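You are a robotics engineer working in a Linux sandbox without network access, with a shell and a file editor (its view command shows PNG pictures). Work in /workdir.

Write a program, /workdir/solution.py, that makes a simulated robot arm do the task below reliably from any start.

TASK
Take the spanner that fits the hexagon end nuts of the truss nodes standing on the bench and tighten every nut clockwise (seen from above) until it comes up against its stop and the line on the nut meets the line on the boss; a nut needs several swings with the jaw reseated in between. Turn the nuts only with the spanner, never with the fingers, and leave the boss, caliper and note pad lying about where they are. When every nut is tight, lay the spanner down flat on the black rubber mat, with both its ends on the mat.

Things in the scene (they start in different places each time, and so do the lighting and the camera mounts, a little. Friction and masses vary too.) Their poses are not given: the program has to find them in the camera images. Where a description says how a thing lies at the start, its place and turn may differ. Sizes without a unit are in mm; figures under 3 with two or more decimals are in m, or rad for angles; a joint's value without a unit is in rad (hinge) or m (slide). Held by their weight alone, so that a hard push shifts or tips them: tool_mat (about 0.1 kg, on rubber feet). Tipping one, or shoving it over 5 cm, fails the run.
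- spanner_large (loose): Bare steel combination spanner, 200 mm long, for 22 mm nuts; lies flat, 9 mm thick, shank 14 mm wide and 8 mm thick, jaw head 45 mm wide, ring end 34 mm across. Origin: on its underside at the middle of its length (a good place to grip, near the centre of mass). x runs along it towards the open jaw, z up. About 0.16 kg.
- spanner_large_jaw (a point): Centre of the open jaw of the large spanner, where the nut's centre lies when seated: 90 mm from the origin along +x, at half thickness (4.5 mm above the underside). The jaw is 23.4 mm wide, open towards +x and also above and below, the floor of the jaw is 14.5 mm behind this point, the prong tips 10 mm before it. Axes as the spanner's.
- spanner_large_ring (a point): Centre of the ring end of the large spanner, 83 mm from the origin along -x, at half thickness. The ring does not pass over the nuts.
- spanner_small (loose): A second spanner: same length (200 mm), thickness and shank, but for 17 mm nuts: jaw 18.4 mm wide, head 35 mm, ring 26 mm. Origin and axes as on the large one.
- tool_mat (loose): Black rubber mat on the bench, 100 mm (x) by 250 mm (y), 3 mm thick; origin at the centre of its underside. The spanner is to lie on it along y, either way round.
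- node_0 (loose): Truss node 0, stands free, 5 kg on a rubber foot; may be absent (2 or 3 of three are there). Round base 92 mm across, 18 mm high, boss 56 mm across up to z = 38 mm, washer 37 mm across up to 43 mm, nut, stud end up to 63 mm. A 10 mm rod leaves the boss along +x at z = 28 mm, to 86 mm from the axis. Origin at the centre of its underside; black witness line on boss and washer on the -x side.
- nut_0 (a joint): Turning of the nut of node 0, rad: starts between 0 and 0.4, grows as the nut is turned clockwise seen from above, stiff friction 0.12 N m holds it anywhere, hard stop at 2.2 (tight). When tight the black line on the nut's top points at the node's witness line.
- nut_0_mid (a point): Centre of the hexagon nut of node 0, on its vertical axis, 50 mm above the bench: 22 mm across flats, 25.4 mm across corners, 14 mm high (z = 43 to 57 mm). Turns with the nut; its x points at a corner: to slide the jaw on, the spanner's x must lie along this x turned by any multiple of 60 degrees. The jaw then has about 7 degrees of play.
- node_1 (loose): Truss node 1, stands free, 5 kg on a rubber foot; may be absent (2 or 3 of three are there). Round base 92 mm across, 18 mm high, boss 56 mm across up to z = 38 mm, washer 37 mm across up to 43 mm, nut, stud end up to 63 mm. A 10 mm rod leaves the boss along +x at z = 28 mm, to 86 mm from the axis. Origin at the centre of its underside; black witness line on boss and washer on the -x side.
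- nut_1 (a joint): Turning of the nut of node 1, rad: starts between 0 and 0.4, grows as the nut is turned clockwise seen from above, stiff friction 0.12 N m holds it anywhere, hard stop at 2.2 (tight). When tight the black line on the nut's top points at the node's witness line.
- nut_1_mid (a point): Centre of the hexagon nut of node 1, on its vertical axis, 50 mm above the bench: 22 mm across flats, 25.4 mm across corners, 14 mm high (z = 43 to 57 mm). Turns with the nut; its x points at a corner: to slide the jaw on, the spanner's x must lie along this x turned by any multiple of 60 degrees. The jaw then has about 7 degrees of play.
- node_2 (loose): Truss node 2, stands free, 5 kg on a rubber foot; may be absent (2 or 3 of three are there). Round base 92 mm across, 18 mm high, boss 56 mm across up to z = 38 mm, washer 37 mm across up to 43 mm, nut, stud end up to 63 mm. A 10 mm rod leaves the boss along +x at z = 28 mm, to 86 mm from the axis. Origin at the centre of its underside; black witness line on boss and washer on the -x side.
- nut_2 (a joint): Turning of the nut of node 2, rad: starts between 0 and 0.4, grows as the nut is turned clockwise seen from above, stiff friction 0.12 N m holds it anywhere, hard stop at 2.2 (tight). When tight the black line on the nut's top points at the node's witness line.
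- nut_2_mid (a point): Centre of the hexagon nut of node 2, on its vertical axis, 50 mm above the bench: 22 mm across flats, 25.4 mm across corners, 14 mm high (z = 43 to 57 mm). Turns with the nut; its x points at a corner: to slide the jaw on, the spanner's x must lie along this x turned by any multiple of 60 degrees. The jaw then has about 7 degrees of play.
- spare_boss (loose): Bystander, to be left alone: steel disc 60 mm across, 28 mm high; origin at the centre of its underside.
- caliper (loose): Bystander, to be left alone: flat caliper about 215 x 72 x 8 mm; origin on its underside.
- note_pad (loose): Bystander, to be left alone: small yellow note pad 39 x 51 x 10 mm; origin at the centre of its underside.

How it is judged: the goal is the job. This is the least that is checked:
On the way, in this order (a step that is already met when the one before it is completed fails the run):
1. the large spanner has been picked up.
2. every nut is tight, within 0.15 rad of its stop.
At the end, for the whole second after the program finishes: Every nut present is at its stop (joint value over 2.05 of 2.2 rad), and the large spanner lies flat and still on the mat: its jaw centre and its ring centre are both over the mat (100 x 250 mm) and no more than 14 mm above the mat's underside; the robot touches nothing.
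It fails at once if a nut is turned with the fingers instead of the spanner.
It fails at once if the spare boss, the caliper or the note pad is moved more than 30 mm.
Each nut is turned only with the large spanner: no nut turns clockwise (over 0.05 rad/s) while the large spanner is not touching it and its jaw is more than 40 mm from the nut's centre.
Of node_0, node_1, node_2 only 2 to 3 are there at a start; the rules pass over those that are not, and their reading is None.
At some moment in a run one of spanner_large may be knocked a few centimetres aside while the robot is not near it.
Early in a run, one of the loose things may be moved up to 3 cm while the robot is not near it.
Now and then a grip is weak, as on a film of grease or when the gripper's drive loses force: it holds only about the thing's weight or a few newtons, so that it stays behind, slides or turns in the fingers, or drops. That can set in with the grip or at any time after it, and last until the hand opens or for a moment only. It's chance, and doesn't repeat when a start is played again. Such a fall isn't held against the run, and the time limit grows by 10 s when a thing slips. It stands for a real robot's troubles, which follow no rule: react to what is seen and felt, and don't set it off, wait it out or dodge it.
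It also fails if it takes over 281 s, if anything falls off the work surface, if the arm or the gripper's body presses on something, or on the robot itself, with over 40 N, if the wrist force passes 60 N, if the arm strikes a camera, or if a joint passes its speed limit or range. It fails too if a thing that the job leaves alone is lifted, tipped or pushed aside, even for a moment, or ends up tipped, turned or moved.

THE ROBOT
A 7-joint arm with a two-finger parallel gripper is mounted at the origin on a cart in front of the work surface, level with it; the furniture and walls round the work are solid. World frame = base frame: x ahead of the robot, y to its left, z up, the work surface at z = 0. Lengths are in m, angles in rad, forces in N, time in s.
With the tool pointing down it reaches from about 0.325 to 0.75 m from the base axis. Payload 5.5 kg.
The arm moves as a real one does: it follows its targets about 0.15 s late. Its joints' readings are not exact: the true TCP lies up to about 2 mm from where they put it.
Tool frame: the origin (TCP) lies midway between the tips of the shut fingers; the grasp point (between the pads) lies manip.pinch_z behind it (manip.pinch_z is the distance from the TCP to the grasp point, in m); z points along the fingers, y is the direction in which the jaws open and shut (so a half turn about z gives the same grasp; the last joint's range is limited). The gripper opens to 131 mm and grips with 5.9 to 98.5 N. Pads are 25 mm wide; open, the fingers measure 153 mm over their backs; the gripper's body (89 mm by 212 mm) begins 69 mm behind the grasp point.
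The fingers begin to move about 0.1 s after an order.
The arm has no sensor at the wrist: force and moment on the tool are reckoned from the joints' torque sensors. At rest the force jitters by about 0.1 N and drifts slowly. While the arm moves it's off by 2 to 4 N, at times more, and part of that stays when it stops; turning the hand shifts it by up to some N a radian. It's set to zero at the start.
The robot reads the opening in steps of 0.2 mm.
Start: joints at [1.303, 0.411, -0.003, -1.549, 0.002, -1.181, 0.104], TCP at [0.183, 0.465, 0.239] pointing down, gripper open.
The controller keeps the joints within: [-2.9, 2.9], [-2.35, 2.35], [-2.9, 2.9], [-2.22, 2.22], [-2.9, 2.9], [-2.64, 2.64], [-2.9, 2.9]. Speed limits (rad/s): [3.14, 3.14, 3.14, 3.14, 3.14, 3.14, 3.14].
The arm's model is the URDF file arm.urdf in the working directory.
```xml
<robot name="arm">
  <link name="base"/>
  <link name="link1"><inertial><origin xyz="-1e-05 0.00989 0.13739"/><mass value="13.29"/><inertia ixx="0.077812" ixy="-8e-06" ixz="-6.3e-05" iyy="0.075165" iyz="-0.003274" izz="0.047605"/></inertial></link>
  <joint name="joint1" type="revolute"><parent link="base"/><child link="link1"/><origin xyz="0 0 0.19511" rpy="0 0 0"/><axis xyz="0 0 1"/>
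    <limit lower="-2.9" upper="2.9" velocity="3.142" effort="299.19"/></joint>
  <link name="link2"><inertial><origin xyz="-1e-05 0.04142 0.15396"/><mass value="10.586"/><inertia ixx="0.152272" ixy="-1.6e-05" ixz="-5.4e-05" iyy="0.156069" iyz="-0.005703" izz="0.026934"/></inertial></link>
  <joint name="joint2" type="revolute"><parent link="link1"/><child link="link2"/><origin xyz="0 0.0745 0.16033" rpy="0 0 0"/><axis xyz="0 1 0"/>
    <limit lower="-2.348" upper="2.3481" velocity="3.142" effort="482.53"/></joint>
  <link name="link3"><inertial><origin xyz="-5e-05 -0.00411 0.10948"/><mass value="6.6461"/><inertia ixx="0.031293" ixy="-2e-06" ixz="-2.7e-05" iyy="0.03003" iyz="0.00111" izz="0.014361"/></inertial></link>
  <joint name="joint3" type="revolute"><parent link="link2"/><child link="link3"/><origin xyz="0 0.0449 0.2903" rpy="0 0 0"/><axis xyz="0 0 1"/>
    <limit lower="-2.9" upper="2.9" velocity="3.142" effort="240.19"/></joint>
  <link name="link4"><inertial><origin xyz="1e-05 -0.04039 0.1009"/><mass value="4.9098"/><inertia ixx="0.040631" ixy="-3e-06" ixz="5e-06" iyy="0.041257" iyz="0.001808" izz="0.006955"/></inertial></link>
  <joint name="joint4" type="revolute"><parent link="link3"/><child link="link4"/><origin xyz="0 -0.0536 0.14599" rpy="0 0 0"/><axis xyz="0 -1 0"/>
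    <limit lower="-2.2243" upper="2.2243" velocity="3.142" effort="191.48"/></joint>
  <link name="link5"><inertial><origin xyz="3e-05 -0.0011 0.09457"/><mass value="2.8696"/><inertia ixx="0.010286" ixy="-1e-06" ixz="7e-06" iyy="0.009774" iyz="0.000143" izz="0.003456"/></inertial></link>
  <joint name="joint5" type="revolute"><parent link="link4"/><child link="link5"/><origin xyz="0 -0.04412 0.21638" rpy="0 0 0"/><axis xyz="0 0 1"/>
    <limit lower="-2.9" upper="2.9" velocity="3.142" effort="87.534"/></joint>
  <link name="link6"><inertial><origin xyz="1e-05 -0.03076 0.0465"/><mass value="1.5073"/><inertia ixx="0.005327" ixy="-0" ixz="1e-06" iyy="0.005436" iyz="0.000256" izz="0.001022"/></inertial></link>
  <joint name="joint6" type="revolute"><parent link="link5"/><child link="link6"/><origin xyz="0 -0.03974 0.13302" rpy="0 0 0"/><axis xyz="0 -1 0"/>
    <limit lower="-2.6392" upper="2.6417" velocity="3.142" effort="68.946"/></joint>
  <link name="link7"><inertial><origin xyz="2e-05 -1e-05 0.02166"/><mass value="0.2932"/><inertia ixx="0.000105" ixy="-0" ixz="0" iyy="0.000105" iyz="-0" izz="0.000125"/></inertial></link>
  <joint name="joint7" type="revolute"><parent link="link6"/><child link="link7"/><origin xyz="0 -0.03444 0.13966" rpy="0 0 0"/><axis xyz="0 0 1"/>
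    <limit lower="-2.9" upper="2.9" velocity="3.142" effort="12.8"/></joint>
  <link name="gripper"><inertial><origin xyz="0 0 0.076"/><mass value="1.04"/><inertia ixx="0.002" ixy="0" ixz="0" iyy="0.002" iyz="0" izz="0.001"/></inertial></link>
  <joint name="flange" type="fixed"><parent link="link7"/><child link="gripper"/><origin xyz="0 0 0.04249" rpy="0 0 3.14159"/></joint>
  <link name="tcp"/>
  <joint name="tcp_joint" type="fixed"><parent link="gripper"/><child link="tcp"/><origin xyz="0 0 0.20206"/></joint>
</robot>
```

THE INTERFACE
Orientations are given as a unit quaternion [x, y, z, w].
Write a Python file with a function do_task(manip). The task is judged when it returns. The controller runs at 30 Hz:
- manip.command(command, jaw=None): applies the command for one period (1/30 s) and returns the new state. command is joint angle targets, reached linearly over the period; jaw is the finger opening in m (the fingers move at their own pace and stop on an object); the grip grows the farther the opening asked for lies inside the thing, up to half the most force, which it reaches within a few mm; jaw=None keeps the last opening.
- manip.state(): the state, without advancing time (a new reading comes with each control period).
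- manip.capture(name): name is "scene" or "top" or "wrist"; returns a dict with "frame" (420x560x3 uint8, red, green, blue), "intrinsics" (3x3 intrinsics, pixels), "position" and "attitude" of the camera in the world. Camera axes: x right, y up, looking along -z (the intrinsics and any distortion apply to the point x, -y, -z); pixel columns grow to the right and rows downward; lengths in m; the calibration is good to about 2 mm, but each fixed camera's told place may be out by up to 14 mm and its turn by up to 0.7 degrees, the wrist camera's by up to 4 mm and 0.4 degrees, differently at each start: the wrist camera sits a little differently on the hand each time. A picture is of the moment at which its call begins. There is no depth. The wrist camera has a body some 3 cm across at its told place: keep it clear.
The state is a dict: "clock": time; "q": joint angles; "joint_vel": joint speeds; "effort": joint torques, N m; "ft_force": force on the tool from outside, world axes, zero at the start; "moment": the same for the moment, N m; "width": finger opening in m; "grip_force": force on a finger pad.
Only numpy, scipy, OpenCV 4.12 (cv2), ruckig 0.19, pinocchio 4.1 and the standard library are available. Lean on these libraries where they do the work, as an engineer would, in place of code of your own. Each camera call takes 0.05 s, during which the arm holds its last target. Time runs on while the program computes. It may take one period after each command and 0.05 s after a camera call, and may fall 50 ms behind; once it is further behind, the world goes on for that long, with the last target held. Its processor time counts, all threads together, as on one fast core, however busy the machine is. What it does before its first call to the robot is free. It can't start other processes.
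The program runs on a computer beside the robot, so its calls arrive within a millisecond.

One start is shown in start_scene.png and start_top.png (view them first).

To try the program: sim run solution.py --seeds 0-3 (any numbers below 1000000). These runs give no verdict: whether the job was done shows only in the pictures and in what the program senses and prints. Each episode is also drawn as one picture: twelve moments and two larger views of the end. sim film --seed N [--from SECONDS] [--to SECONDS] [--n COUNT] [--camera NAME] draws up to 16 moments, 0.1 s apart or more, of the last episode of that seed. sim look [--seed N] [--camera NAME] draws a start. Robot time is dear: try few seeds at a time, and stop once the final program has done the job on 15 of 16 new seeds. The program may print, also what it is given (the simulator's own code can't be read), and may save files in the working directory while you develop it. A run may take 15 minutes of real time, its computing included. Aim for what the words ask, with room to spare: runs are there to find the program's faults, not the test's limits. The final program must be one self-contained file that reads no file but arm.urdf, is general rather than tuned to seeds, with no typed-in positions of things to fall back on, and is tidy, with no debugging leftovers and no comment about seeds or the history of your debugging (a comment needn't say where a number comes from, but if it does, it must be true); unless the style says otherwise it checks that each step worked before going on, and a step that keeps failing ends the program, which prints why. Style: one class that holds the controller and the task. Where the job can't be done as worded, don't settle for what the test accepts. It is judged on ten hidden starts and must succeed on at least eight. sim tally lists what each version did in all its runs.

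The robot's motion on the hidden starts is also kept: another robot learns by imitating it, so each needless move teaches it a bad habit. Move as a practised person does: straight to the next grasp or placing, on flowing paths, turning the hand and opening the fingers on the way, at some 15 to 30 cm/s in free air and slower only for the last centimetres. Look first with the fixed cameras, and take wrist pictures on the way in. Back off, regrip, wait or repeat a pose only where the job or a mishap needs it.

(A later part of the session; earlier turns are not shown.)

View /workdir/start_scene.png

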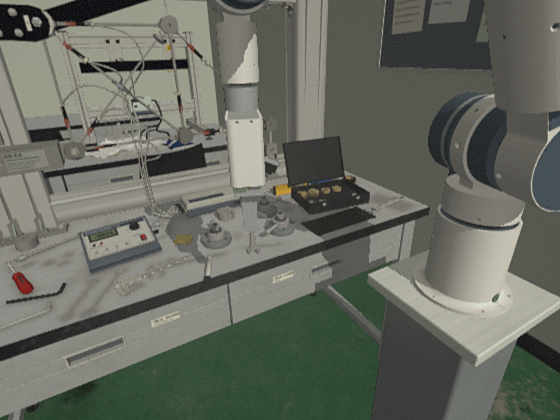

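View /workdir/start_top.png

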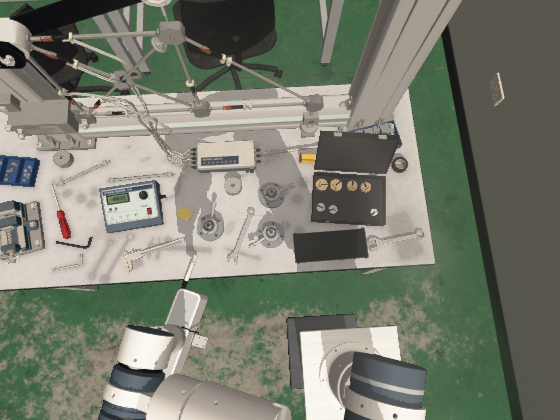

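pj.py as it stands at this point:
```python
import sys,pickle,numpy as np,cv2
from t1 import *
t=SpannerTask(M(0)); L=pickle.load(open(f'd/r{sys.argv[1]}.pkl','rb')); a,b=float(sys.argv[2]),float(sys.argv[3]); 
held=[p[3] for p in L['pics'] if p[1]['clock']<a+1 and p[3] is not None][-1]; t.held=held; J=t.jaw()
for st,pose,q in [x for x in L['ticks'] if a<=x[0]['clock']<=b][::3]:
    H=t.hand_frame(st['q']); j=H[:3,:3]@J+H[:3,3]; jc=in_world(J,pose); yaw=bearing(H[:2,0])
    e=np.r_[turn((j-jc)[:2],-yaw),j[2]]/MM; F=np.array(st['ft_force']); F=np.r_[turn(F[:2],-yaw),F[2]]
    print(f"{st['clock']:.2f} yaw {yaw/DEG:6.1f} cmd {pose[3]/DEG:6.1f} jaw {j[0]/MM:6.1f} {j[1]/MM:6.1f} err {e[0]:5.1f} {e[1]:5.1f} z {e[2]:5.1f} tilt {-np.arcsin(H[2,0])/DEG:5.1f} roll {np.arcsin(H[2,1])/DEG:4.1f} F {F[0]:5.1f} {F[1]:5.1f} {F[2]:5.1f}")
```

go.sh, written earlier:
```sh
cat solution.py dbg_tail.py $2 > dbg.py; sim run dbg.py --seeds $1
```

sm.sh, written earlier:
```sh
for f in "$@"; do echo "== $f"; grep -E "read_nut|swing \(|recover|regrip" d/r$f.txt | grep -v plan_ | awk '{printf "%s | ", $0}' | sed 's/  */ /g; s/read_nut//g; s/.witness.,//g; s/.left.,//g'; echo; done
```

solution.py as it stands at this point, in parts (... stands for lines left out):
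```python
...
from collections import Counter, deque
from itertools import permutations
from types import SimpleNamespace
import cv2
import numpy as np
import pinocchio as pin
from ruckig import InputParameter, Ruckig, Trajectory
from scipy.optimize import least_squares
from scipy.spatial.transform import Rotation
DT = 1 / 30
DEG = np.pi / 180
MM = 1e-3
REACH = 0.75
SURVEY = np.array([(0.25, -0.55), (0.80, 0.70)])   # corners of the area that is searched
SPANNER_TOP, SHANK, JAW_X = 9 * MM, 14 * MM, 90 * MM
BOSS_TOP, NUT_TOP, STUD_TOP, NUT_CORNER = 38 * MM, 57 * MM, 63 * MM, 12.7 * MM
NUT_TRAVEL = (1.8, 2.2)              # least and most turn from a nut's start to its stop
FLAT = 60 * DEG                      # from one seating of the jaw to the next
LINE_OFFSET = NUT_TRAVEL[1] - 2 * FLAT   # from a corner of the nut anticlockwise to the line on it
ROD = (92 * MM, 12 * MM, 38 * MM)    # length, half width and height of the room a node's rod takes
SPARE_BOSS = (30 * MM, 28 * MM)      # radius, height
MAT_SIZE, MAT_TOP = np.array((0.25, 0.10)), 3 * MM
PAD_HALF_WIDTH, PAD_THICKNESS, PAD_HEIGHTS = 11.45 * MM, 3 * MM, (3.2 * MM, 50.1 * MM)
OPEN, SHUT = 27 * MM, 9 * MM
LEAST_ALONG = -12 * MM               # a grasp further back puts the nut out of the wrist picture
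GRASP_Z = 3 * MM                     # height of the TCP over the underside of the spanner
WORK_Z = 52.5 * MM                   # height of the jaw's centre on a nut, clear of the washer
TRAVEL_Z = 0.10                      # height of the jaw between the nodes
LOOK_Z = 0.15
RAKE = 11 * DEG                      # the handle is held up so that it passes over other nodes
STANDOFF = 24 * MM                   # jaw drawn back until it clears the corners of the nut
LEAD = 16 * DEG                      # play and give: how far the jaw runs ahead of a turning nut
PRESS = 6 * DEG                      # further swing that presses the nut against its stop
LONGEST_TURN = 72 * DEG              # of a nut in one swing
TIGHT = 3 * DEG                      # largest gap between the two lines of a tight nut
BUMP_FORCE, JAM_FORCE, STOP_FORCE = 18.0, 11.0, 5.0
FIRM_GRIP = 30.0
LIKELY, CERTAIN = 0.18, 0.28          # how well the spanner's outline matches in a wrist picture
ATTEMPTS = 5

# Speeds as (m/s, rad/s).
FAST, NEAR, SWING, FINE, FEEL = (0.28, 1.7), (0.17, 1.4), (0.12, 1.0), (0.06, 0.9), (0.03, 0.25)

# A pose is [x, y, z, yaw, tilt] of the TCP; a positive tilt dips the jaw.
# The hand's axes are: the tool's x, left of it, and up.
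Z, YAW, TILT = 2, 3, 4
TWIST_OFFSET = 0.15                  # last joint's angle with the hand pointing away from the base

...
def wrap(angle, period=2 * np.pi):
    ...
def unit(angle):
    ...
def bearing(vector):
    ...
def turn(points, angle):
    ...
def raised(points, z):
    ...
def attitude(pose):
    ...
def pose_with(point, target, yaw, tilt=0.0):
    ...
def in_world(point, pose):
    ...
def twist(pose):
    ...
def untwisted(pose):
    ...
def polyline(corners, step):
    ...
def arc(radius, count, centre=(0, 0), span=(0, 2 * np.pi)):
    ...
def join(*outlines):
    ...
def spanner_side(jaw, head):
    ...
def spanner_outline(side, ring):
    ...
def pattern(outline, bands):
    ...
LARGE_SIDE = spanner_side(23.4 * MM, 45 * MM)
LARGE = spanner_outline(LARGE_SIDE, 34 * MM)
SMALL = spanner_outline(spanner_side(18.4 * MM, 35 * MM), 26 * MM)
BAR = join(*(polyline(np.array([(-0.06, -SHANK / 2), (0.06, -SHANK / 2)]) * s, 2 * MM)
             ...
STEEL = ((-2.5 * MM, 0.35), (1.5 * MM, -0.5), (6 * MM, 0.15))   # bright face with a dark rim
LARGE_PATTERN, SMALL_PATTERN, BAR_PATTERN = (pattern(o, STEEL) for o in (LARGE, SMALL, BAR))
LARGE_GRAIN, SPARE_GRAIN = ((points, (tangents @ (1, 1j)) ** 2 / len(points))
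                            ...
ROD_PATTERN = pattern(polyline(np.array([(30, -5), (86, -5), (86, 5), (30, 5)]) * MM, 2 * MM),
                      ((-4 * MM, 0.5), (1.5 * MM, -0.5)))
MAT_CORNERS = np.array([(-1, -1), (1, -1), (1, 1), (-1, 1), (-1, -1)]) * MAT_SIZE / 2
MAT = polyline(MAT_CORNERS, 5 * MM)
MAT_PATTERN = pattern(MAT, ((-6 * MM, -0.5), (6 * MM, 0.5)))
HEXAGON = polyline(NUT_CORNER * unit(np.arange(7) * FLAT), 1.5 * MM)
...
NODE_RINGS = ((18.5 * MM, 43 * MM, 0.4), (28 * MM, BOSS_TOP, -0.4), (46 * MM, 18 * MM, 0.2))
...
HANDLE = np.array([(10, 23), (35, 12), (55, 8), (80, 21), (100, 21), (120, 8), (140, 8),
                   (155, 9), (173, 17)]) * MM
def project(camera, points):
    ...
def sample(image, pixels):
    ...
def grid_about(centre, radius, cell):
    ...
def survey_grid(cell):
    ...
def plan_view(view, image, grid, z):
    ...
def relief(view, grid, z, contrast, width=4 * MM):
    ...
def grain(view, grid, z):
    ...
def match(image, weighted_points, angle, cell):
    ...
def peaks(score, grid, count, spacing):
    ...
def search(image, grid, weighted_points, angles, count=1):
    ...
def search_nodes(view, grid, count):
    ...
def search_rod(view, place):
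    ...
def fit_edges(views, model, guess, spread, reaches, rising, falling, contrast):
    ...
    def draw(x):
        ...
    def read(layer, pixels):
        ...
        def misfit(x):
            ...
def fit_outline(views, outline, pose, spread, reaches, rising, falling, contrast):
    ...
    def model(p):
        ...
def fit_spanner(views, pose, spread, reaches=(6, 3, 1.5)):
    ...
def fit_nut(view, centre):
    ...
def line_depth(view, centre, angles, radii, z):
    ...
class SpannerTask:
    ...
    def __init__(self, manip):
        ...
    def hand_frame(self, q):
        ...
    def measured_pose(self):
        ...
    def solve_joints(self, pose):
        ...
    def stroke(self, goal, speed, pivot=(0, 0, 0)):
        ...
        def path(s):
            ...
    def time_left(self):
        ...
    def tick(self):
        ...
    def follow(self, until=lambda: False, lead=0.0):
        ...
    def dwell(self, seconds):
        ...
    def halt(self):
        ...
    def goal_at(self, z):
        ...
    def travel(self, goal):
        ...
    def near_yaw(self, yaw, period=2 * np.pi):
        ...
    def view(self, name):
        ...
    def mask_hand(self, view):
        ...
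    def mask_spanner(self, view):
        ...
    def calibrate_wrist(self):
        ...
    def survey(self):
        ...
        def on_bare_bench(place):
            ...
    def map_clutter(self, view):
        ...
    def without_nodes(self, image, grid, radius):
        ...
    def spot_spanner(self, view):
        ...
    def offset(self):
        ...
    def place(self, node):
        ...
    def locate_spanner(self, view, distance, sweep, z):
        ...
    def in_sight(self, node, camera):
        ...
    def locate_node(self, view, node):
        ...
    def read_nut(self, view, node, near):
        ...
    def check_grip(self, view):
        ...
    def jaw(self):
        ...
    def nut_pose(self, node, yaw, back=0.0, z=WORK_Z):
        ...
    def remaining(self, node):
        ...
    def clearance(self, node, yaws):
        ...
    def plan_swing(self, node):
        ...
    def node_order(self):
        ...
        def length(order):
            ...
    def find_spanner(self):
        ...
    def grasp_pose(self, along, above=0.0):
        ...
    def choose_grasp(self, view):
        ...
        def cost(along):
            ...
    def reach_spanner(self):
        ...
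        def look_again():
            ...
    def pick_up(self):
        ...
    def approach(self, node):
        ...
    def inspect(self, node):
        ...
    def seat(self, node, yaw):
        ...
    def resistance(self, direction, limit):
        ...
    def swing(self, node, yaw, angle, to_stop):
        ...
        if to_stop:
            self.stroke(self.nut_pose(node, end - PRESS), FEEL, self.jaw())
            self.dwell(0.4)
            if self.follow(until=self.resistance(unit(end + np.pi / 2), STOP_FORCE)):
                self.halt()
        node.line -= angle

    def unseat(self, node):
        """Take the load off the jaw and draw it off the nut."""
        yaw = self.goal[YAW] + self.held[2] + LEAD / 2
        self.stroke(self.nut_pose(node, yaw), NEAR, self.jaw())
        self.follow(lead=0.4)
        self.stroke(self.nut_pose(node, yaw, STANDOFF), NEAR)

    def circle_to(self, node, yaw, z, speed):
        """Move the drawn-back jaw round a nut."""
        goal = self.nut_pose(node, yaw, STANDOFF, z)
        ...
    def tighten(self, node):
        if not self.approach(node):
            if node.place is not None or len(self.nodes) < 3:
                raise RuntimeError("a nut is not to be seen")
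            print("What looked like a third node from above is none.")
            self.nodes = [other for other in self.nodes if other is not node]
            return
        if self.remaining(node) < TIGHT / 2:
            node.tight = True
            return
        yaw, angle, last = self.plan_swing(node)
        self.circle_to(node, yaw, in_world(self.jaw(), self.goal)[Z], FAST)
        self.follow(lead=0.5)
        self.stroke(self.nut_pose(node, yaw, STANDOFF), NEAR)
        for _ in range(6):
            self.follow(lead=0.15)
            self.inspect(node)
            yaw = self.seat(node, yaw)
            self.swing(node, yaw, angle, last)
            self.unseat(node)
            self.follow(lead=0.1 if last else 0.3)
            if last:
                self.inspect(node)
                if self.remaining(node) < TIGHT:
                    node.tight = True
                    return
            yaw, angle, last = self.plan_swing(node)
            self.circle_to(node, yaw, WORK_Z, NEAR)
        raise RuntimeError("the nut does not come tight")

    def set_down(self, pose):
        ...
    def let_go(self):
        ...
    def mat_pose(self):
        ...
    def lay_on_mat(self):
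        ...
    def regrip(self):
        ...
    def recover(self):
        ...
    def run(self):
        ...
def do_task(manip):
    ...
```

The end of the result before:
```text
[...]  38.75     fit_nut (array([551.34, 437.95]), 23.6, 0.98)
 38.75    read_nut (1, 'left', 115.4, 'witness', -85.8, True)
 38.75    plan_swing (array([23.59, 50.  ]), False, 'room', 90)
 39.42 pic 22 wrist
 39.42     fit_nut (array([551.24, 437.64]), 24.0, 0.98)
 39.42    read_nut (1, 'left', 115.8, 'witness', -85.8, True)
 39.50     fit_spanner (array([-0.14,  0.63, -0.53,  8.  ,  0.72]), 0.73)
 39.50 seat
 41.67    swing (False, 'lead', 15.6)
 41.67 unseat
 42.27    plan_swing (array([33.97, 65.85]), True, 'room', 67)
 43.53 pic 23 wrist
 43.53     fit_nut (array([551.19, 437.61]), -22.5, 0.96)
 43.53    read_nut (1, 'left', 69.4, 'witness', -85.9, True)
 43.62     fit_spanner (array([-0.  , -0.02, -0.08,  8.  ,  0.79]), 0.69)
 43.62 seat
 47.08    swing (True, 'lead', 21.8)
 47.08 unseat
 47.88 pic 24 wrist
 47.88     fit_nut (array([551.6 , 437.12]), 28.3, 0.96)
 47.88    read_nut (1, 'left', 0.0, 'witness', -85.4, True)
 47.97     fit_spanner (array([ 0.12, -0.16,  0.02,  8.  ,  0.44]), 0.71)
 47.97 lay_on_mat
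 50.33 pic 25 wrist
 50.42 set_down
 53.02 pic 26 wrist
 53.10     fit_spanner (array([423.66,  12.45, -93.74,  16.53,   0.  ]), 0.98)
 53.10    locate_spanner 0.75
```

```bash
cd /workdir && python pj.py 3442 39.9 42.6; echo; python pj.py 3442 44.2 47.8; echo; python pj.py 4138 24.7 28.4; ls old | head -50
```

```text
39.90 yaw   24.5 cmd   24.4 jaw  532.1  431.2 err  -9.5   1.9 z  51.7 tilt  11.1 roll -0.0 F  -1.6  -2.8  -2.1
40.00 yaw   24.5 cmd   24.4 jaw  537.8  433.3 err  -9.3   1.6 z  52.0 tilt  11.1 roll -0.0 F  -3.1  -3.7  -2.0
40.10 yaw   24.4 cmd   24.4 jaw  544.2  435.0 err  -6.7   0.4 z  51.8 tilt  11.0 roll -0.0 F  -0.3  -2.7  -2.0
40.20 yaw   24.4 cmd   24.3 jaw  548.7  436.7 err  -2.7   0.2 z  51.6 tilt  11.0 roll -0.0 F  -0.6  -1.9  -1.8
40.30 yaw   24.3 cmd   23.5 jaw  550.6  437.2 err  -0.9  -0.2 z  51.6 tilt  11.0 roll -0.0 F  -1.0  -1.9  -1.9
40.40 yaw   23.8 cmd   20.8 jaw  551.5  437.0 err  -0.1  -0.7 z  52.3 tilt  11.0 roll -0.1 F  -1.5  -2.1  -2.2
40.50 yaw   21.8 cmd   16.2 jaw  552.5  436.4 err   0.7  -1.7 z  52.9 tilt  10.9 roll -0.2 F  -1.9  -0.8  -2.2
40.60 yaw   18.0 cmd   10.5 jaw  552.3  436.1 err   0.5  -1.8 z  53.1 tilt  11.0 roll -0.2 F  -1.8  -0.6  -2.5
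40.70 yaw   13.0 cmd    4.8 jaw  551.7  435.5 err  -0.1  -2.2 z  52.9 tilt  11.1 roll -0.1 F  -2.4   1.5  -1.1
40.80 yaw    7.5 cmd   -0.9 jaw  552.0  435.4 err   0.4  -2.4 z  52.9 tilt  11.1 roll -0.1 F  -2.5   2.4  -0.6
40.90 yaw    1.9 cmd   -6.6 jaw  552.0  435.4 err   0.6  -2.3 z  52.9 tilt  11.1 roll -0.1 F  -2.7   1.3  -1.1
41.00 yaw   -3.9 cmd  -12.4 jaw  552.0  435.4 err   0.9  -2.2 z  52.9 tilt  11.1 roll -0.1 F  -4.6   1.1  -1.1
41.10 yaw   -9.6 cmd  -18.1 jaw  552.0  435.4 err   1.1  -2.1 z  52.9 tilt  11.1 roll -0.2 F  -4.5  -0.3  -1.3
41.20 yaw  -15.3 cmd  -23.8 jaw  552.0  435.4 err   1.3  -2.0 z  52.9 tilt  11.0 roll -0.2 F  -3.8   0.0  -1.1
41.30 yaw  -21.1 cmd  -29.5 jaw  552.0  435.3 err   1.5  -1.9 z  52.9 tilt  11.0 roll -0.2 F  -3.8  -1.3  -0.9
41.40 yaw  -26.8 cmd  -35.0 jaw  551.9  435.3 err   1.6  -1.8 z  52.9 tilt  11.0 roll -0.2 F  -3.9  -1.4  -1.2
41.50 yaw  -32.3 cmd  -39.1 jaw  552.0  435.3 err   1.8  -1.6 z  52.9 tilt  11.0 roll -0.2 F  -4.6  -0.5  -1.3
41.60 yaw  -36.8 cmd  -41.1 jaw  551.9  435.4 err   1.9  -1.4 z  52.8 tilt  11.0 roll -0.2 F  -4.3  -1.1  -1.1
41.70 yaw  -39.6 cmd  -41.6 jaw  551.9  435.4 err   1.9  -1.3 z  52.8 tilt  11.0 roll -0.2 F  -4.0  -1.5  -1.5
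41.80 yaw  -40.9 cmd  -41.2 jaw  551.9  435.4 err   1.9  -1.3 z  52.8 tilt  11.0 roll -0.2 F  -4.1  -1.7  -1.8
41.90 yaw  -41.0 cmd  -39.4 jaw  551.9  435.4 err   1.9  -1.3 z  52.8 tilt  11.0 roll -0.2 F  -4.1  -1.7  -2.0
42.00 yaw  -40.1 cmd  -36.9 jaw  552.5  436.2 err   2.4  -0.3 z  52.7 tilt  11.0 roll -0.1 F  -4.4  -3.6  -1.9
42.10 yaw  -38.2 cmd  -34.6 jaw  553.0  436.6 err   5.9   0.5 z  52.5 tilt  11.0 roll -0.0 F  -2.5  -2.5  -1.0
42.20 yaw  -36.1 cmd  -33.7 jaw  552.4  436.5 err  12.2   0.2 z  50.8 tilt  10.9 roll -0.0 F   4.3   0.1   0.9
42.30 yaw  -34.7 cmd  -33.6 jaw  548.4  437.6 err  15.6  -1.4 z  49.6 tilt  10.9 roll -0.2 F   9.6   1.9  -2.7
42.40 yaw  -34.0 cmd  -33.2 jaw  539.2  443.3 err   9.5  -1.9 z  49.8 tilt  11.0 roll -0.4 F   3.6  -1.3  -2.8
42.50 yaw  -33.3 cmd  -31.2 jaw  534.1  447.6 err   4.1  -0.5 z  50.8 tilt  11.0 roll -0.3 F   3.9  -1.3  -2.3
42.60 yaw  -31.7 cmd  -27.0 jaw  531.4  449.9 err   0.6   1.8 z  51.8 tilt  11.0 roll -0.1 F   4.2  -0.3  -3.0

44.22 yaw   37.6 cmd   37.7 jaw  537.0  426.7 err  -7.3  -0.0 z  56.7 tilt  10.7 roll  0.0 F  -2.2  -2.0  -0.6
44.32 yaw   37.7 cmd   37.7 jaw  541.7  430.4 err  -7.2   0.1 z  55.7 tilt  10.7 roll  0.0 F  -2.0  -2.1  -1.1
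44.42 yaw   37.7 cmd   37.7 jaw  545.5  433.2 err  -6.4  -0.0 z  53.3 tilt  10.9 roll  0.0 F  -2.1  -2.1  -1.0
44.52 yaw   37.7 cmd   37.6 jaw  549.0  435.7 err  -2.8  -0.2 z  52.1 tilt  11.0 roll -0.0 F  -1.6  -2.3  -0.6
44.62 yaw   37.7 cmd   36.8 jaw  550.5  436.8 err  -1.0  -0.2 z  51.9 tilt  11.0 roll -0.0 F  -1.9  -2.2  -0.6
44.72 yaw   37.1 cmd   34.1 jaw  551.5  436.7 err  -0.3  -0.9 z  52.5 tilt  11.0 roll -0.1 F  -2.1  -2.6  -1.1
44.82 yaw   35.1 cmd   29.5 jaw  552.0  436.2 err  -0.1  -1.6 z  52.8 tilt  11.0 roll -0.2 F  -1.9  -1.9  -0.9
44.92 yaw   31.3 cmd   23.9 jaw  552.2  436.2 err   0.1  -1.7 z  52.9 tilt  11.0 roll -0.1 F  -2.5  -1.9  -1.3
45.02 yaw   26.3 cmd   18.1 jaw  552.4  436.1 err   0.5  -1.9 z  52.9 tilt  11.0 roll -0.0 F  -2.3   0.1  -1.6
45.12 yaw   20.8 cmd   12.4 jaw  552.4  435.9 err   0.5  -2.0 z  52.8 tilt  11.0 roll -0.0 F  -0.9  -0.3  -2.4
45.22 yaw   15.2 cmd    6.7 jaw  552.1  435.6 err   0.4  -2.2 z  52.9 tilt  11.1 roll -0.1 F   0.8  -0.5  -3.8
45.32 yaw    9.5 cmd    1.0 jaw  552.0  435.6 err   0.5  -2.1 z  52.9 tilt  11.1 roll -0.1 F  -0.5  -0.3  -1.9
45.42 yaw    3.7 cmd   -4.8 jaw  551.8  435.5 err   0.5  -2.1 z  52.9 tilt  11.1 roll -0.1 F  -0.4  -1.2  -2.5
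45.52 yaw   -2.0 cmd  -10.5 jaw  551.7  435.5 err   0.6  -2.1 z  52.9 tilt  11.1 roll -0.1 F  -1.5  -1.0  -0.8
45.62 yaw   -7.7 cmd  -16.2 jaw  551.7  435.5 err   0.8  -2.0 z  52.9 tilt  11.1 roll -0.1 F  -1.9  -0.3  -1.0
45.72 yaw  -13.4 cmd  -21.9 jaw  551.6  435.5 err   0.9  -1.9 z  52.8 tilt  11.1 roll -0.2 F  -2.6   0.1  -0.3
45.82 yaw  -19.2 cmd  -27.7 jaw  551.6  435.5 err   1.1  -1.8 z  52.8 tilt  11.1 roll -0.2 F  -3.4  -0.6  -1.5
45.92 yaw  -24.9 cmd  -33.3 jaw  551.6  435.5 err   1.3  -1.7 z  52.8 tilt  11.0 roll -0.2 F  -2.9  -1.0  -2.0
46.02 yaw  -30.5 cmd  -38.0 jaw  551.6  435.6 err   1.4  -1.6 z  52.8 tilt  11.0 roll -0.2 F  -4.1  -1.7  -0.9
46.12 yaw  -35.5 cmd  -41.0 jaw  551.6  435.6 err   1.5  -1.4 z  52.8 tilt  11.0 roll -0.2 F  -3.5  -2.2  -0.8
46.22 yaw  -39.1 cmd  -42.9 jaw  551.5  435.7 err   1.5  -1.3 z  52.7 tilt  11.0 roll -0.2 F  -3.2  -2.3  -0.8
46.32 yaw  -41.6 cmd  -44.4 jaw  551.5  435.7 err   1.6  -1.2 z  52.7 tilt  11.0 roll -0.2 F  -3.5  -2.1  -1.2
46.42 yaw  -43.4 cmd  -45.8 jaw  551.5  435.7 err   1.6  -1.2 z  52.8 tilt  11.0 roll -0.2 F  -3.6  -2.1  -1.5
46.52 yaw  -45.0 cmd  -47.2 jaw  551.4  435.7 err   1.6  -1.2 z  52.8 tilt  11.0 roll -0.2 F  -3.0  -1.9  -1.4
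46.62 yaw  -46.5 cmd  -48.7 jaw  551.4  435.7 err   1.6  -1.1 z  52.8 tilt  11.0 roll -0.2 F  -3.0  -1.7  -1.8
46.72 yaw  -47.9 cmd  -50.1 jaw  551.4  435.7 err   1.6  -1.1 z  52.8 tilt  11.0 roll -0.2 F  -3.2  -1.0  -2.0
46.82 yaw  -49.3 cmd  -51.5 jaw  551.4  435.7 err   1.6  -1.1 z  52.8 tilt  11.0 roll -0.2 F  -2.4  -1.3  -1.3
46.92 yaw  -50.8 cmd  -52.9 jaw  551.5  435.5 err   1.9  -1.0 z  52.8 tilt  11.0 roll -0.2 F  -1.7  -1.4  -1.7
47.02 yaw  -52.1 cmd  -53.7 jaw  551.6  435.3 err   2.1  -1.1 z  52.8 tilt  11.0 roll -0.2 F  -0.5  -1.9  -2.1
47.12 yaw  -53.2 cmd  -53.7 jaw  551.9  435.3 err   2.3  -0.8 z  52.6 tilt  10.9 roll -0.1 F   0.8  -2.5  -2.1
47.22 yaw  -53.5 cmd  -53.3 jaw  551.9  435.4 err   2.2  -0.8 z  52.4 tilt  10.9 roll -0.1 F   3.3  -3.5  -2.0
47.32 yaw  -53.5 cmd  -51.5 jaw  551.9  435.5 err   2.1  -0.7 z  52.4 tilt  10.9 roll -0.1 F   6.1  -3.4  -2.6
47.42 yaw  -52.3 cmd  -48.9 jaw  552.7  436.3 err   2.5   0.5 z  52.1 tilt  10.9 roll  0.0 F   8.4  -6.1  -2.8
47.52 yaw  -50.3 cmd  -46.7 jaw  553.1  437.0 err   5.7   1.4 z  52.0 tilt  10.9 roll  0.1 F   8.4  -5.8  -2.2
47.62 yaw  -48.1 cmd  -45.8 jaw  552.3  437.4 err  11.5   1.1 z  50.9 tilt  10.8 roll -0.0 F  12.3  -4.4  -1.4
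47.72 yaw  -46.9 cmd  -45.7 jaw  549.5  440.0 err  15.1   0.7 z  49.9 tilt  10.7 roll -0.1 F  14.4  -4.2  -0.8

24.72 yaw   25.7 cmd   25.7 jaw  585.8  253.5 err  -6.0  -1.0 z  53.2 tilt  10.9 roll -0.0 F   0.1   0.9  -1.7
24.82 yaw   25.7 cmd   25.7 jaw  589.6  255.5 err  -2.5  -0.8 z  52.4 tilt  11.0 roll -0.0 F   0.5   0.1  -1.6
24.92 yaw   25.6 cmd   24.8 jaw  591.2  256.3 err  -0.8  -0.8 z  52.1 tilt  11.0 roll -0.1 F  -0.1   0.1  -1.8
25.02 yaw   24.9 cmd   22.2 jaw  591.5  256.6 err  -0.3  -0.6 z  52.5 tilt  11.0 roll -0.1 F   0.3  -0.3  -1.9
25.12 yaw   22.9 cmd   17.5 jaw  591.4  257.4 err  -0.1   0.1 z  52.7 tilt  11.0 roll -0.1 F   0.5  -0.6  -1.8
25.22 yaw   19.2 cmd   11.9 jaw  591.6  257.8 err   0.2   0.4 z  52.8 tilt  10.9 roll -0.1 F   1.6  -4.0  -1.8
25.32 yaw   14.2 cmd    6.2 jaw  591.7  257.9 err   0.3   0.5 z  52.8 tilt  10.9 roll -0.2 F   3.0  -6.4  -0.7
25.42 yaw    8.8 cmd    0.4 jaw  590.9  257.5 err  -0.6   0.2 z  52.3 tilt  11.0 roll -0.3 F   4.2  -5.3   0.6
25.52 yaw    3.1 cmd   -5.3 jaw  590.1  257.4 err  -1.4   0.0 z  51.8 tilt  11.1 roll -0.3 F   4.7  -3.9   1.9
25.62 yaw   -2.6 cmd  -11.0 jaw  589.8  257.4 err  -1.8  -0.1 z  50.9 tilt  11.2 roll -0.3 F   3.7  -3.2   5.2
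25.72 yaw   -8.3 cmd  -16.7 jaw  589.5  257.6 err  -2.1  -0.1 z  49.8 tilt  11.2 roll -0.4 F   2.5  -3.0   4.7
25.82 yaw  -14.0 cmd  -22.5 jaw  589.4  257.8 err  -2.1  -0.1 z  49.5 tilt  11.2 roll -0.4 F   1.5  -3.4   4.1
25.92 yaw  -19.7 cmd  -28.2 jaw  589.8  258.2 err  -2.0   0.1 z  49.9 tilt  11.2 roll -0.4 F  -1.3  -4.8   3.0
26.02 yaw  -25.4 cmd  -33.9 jaw  589.8  258.4 err  -1.9   0.1 z  49.9 tilt  11.1 roll -0.4 F  -0.9  -4.0   2.0
26.12 yaw  -31.1 cmd  -39.7 jaw  589.9  258.5 err  -1.9   0.1 z  50.0 tilt  11.1 roll -0.4 F  -0.3  -2.3   1.8
26.22 yaw  -36.9 cmd  -45.4 jaw  590.0  258.6 err  -1.9   0.1 z  50.0 tilt  11.0 roll -0.4 F  -0.9  -2.7   2.4
26.32 yaw  -42.6 cmd  -51.1 jaw  590.2  258.8 err  -1.9   0.0 z  50.0 tilt  11.0 roll -0.4 F  -1.3  -3.2   2.5
26.42 yaw  -48.3 cmd  -56.8 jaw  590.3  258.9 err  -1.9   0.0 z  50.1 tilt  11.0 roll -0.4 F  -1.4  -1.9   3.0
26.52 yaw  -54.0 cmd  -62.4 jaw  590.4  259.0 err  -1.9  -0.0 z  50.1 tilt  10.9 roll -0.3 F  -1.8  -1.1   2.2
26.62 yaw  -59.5 cmd  -66.7 jaw  590.6  259.1 err  -1.9  -0.0 z  50.2 tilt  10.9 roll -0.3 F  -1.3  -1.2   2.7
26.72 yaw  -64.2 cmd  -69.5 jaw  590.7  259.2 err  -2.0  -0.0 z  50.2 tilt  10.9 roll -0.3 F  -2.4  -0.6   2.6
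26.82 yaw  -67.6 cmd  -71.4 jaw  590.8  259.2 err  -2.0  -0.1 z  50.3 tilt  10.9 roll -0.2 F  -2.8  -0.3   2.3
26.92 yaw  -69.9 cmd  -72.8 jaw  590.8  259.3 err  -2.0  -0.1 z  50.3 tilt  10.9 roll -0.2 F  -3.6  -1.3   2.4
27.02 yaw  -71.7 cmd  -74.2 jaw  590.9  259.3 err  -2.0  -0.1 z  50.3 tilt  10.9 roll -0.2 F  -3.8  -0.3   2.6
27.12 yaw  -73.3 cmd  -75.7 jaw  590.9  259.2 err  -1.9  -0.2 z  50.7 tilt  10.9 roll -0.1 F  -4.8   0.4   1.1
27.22 yaw  -74.9 cmd  -77.1 jaw  590.9  259.0 err  -1.7  -0.2 z  51.4 tilt  11.0 roll -0.1 F  -7.0   0.5  -1.4
27.32 yaw  -76.4 cmd  -78.5 jaw  591.0  259.0 err  -1.7  -0.2 z  51.7 tilt  11.1 roll -0.1 F  -6.8   0.3  -2.6
27.42 yaw  -77.9 cmd  -79.9 jaw  591.0  259.0 err  -1.6  -0.2 z  51.9 tilt  11.1 roll -0.0 F  -7.9   0.5  -3.5
27.52 yaw  -79.4 cmd  -81.2 jaw  591.0  258.9 err  -1.6  -0.3 z  52.1 tilt  11.1 roll -0.0 F  -7.5   1.3  -4.6
27.62 yaw  -80.7 cmd  -81.6 jaw  591.1  259.0 err  -1.6  -0.3 z  52.2 tilt  11.2 roll -0.0 F  -7.7   1.2  -5.0
27.72 yaw  -81.4 cmd  -81.6 jaw  591.1  259.0 err  -1.6  -0.3 z  52.2 tilt  11.2 roll -0.0 F  -7.6   1.4  -5.4
27.82 yaw  -81.6 cmd  -80.8 jaw  591.1  259.0 err  -1.6  -0.3 z  52.2 tilt  11.2 roll -0.0 F  -7.5   1.4  -5.6
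27.92 yaw  -81.2 cmd  -78.6 jaw  591.3  259.0 err  -1.6  -0.1 z  52.2 tilt  11.2 roll  0.0 F  -7.7   0.5  -5.2
28.02 yaw  -79.5 cmd  -76.1 jaw  591.2  258.8 err  -0.2  -0.1 z  52.3 tilt  11.2 roll  0.1 F  -8.2   3.9  -5.8
28.12 yaw  -77.3 cmd  -74.2 jaw  591.0  258.2 err   5.0   0.0 z  52.6 tilt  11.1 roll  0.1 F  -6.9   6.4  -7.8
28.22 yaw  -75.7 cmd  -73.7 jaw  591.2  257.9 err  12.6   0.2 z  53.7 tilt  11.0 roll  0.1 F  -3.0   5.8  -9.8
28.32 yaw  -74.8 cmd  -73.7 jaw  590.5  261.7 err  15.6   0.5 z  55.5 tilt  10.9 roll  0.1 F   1.7   1.8  -3.1
i1039.pkl
i2219.pkl
i3890.pkl
i7084.pkl
r1039.pkl
r1039.txt
r2219.pkl
r2219.txt
r3442.pkl
r3442.txt
r3890.pkl
r3890.txt
r4138.pkl
r4138.txt
r4610.pkl
r4610.txt
r5078.pkl
r5078.txt
r540.pkl
r540.txt
r5715.pkl
r5715.txt
r5796.pkl
r5796.txt
r6425.pkl
r6425.txt
r7084.pkl
r7084.txt
r762.pkl
r762.txt
r8365.pkl
r8365.txt
```

```bash
cd /workdir && sim film --seed 107 --camera wrist --from 19.8 --to 22.3 --n 16
```

```text
picture: /workdir/pics/part_2_107.png
```

View /workdir/pics/part_2_107.png

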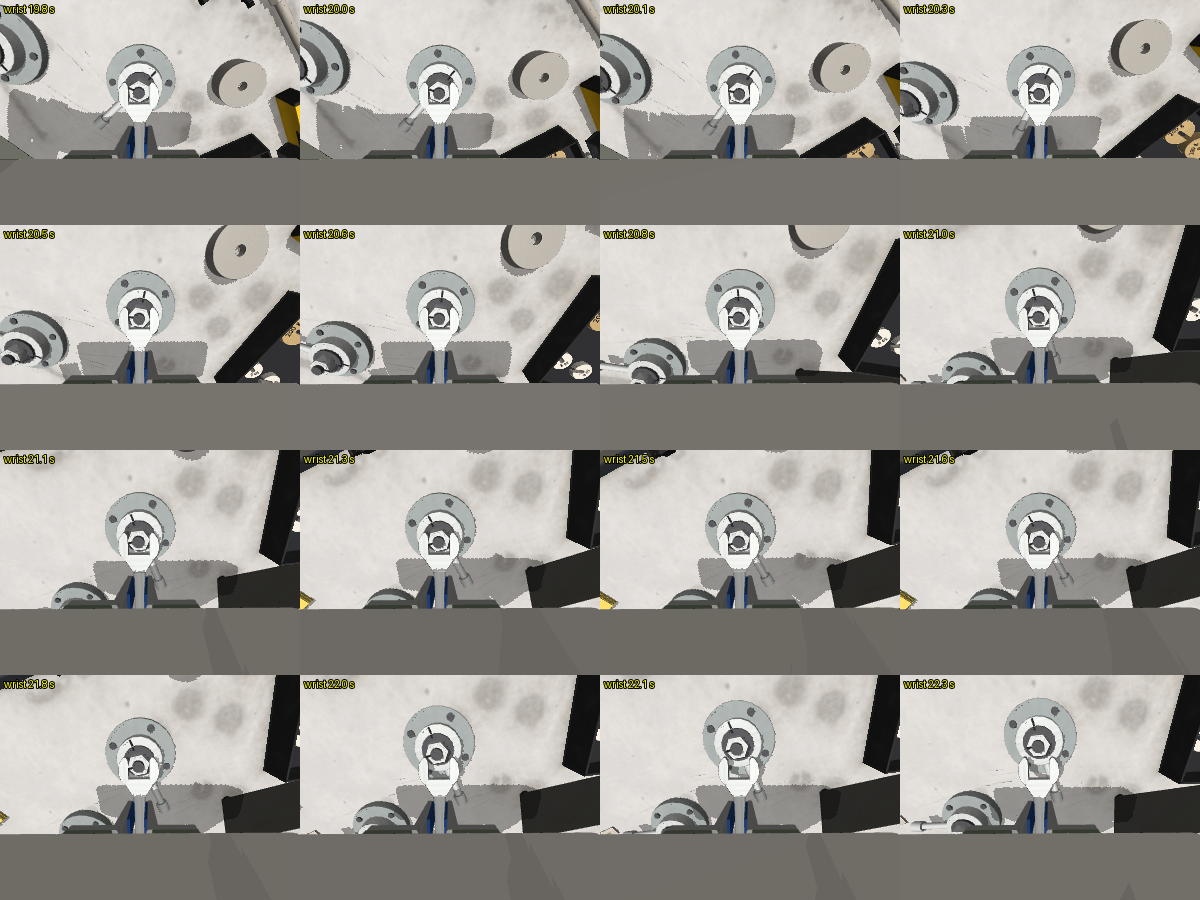

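```bash
cd /workdir && python -c "
import cv2,numpy as np
im=cv2.imread('pics/part_2_107.png')
t=[cv2.resize(im[r*225+50:r*225+125,c*300+100:c*300+175],None,fx=4.5,fy=4.5,interpolation=cv2.INTER_CUBIC) for r in range(4) for c in range(4)]
cv2.imwrite('m2.png',np.vstack([np.hstack(t[i:i+4]) for i in range(0,16,4)]))"
```

View /workdir/m2.png

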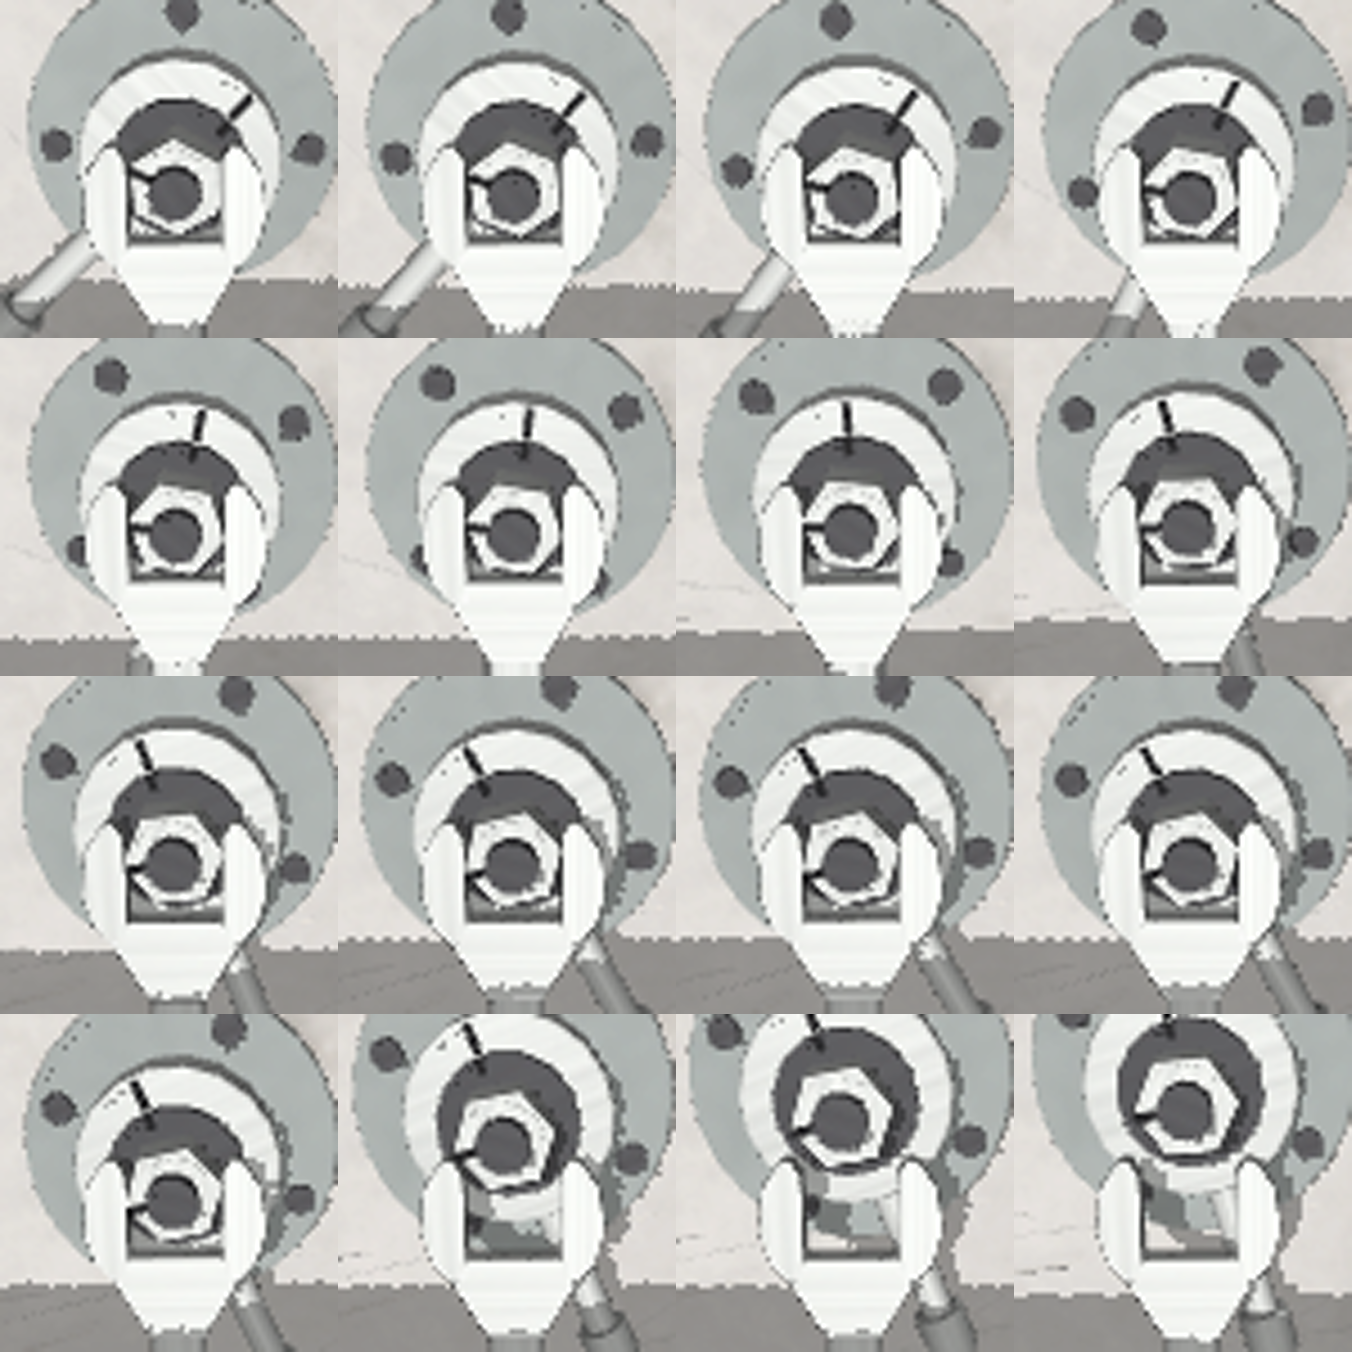

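```bash
cd /workdir && for f in old/r*.txt d/r*.txt; do grep -A3 'swing (True' $f | grep -c xxx >/dev/null; grep -A5 'swing (True' $f | grep read_nut | sed "s/.*'left', //; s/, .witness.*, / /" | tr '\n' ' '; done; echo
python - <<'E'
import re
s=open('solution.py').read()
s=s.replace("TIGHT = 3 * DEG  ","TIGHT = 2 * DEG  ")
s=s.replace("(0.12, 1.0), (0.06, 0.9)","(0.12, 0.85), (0.06, 0.9)")
s=s.replace('''    def unseat(self, node):
        """Take the load off the jaw and draw it off the nut."""
        yaw = self.goal[YAW] + self.held[2] + LEAD / 2
        self.stroke(self.nut_pose(node, yaw), NEAR, self.jaw())
        self.follow(lead=0.4)''','''    def unseat(self, node, pressed):
        """Take the load off the jaw and draw it off the nut."""
        yaw = self.goal[YAW] + self.held[2] + LEAD + pressed * PRESS - PLAY
        self.stroke(self.nut_pose(node, yaw), NEAR, self.jaw())
        self.follow(lead=0.3)''')
s=s.replace("self.unseat(node)","self.unseat(node, last)")
s=s.replace("LEAD = 16 * DEG ","PLAY = 5 * DEG                       # so far the jaw can turn on a nut without loading it\nLEAD = 16 * DEG ")
open('solution.py','w').write(s)
E
sh go.sh 107; cat sm.sh
```

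```text
-0.3 True) -0.2 True) -0.5 True) 0.1 True) -0.4 True) 0.0 True) 0.2 True) -0.0 True) 0.2 True) 0.0 True) 0.1 True) 0.3 True) 0.3 True) 0.0 True) 0.7 True) 0.0 True) 0.7 True) 0.7 True) 0.0 True) 0.0 True) 0.1 True) 0.4 True) 0.7 True) 0.0 True) 1.5 True) -0.7 True) -0.5 True) 0.5 True) 0.6 True) 0.0 True) 0.5 True) 0.0 True) 0.0 True) 0.0 True) 1.5 True) 2.7 True) 0.5 True) 0.0 True) 0.2 True) 0.0 True) 0.0 True) 
seed 107: ran (44.36 s, 0.97 s of it while the program computed)
  peaks (forces smoothed over 0.04 s; joint_speed as a share of its limit): {'wrist_N': 9.72, 'joint_speed': 0.61}
  printed:
    Done: 2 nuts are tight and the spanner lies on the mat.
    LOG 4138
seed 107 drawn, picture: /workdir/pics/film_51_107.png
1 run
for f in "$@"; do echo "== $f"; grep -E "read_nut|swing \(|recover|regrip" d/r$f.txt | grep -v plan_ | awk '{printf "%s | ", $0}' | sed 's/  */ /g; s/read_nut//g; s/.witness.,//g; s/.left.,//g'; echo; done
```

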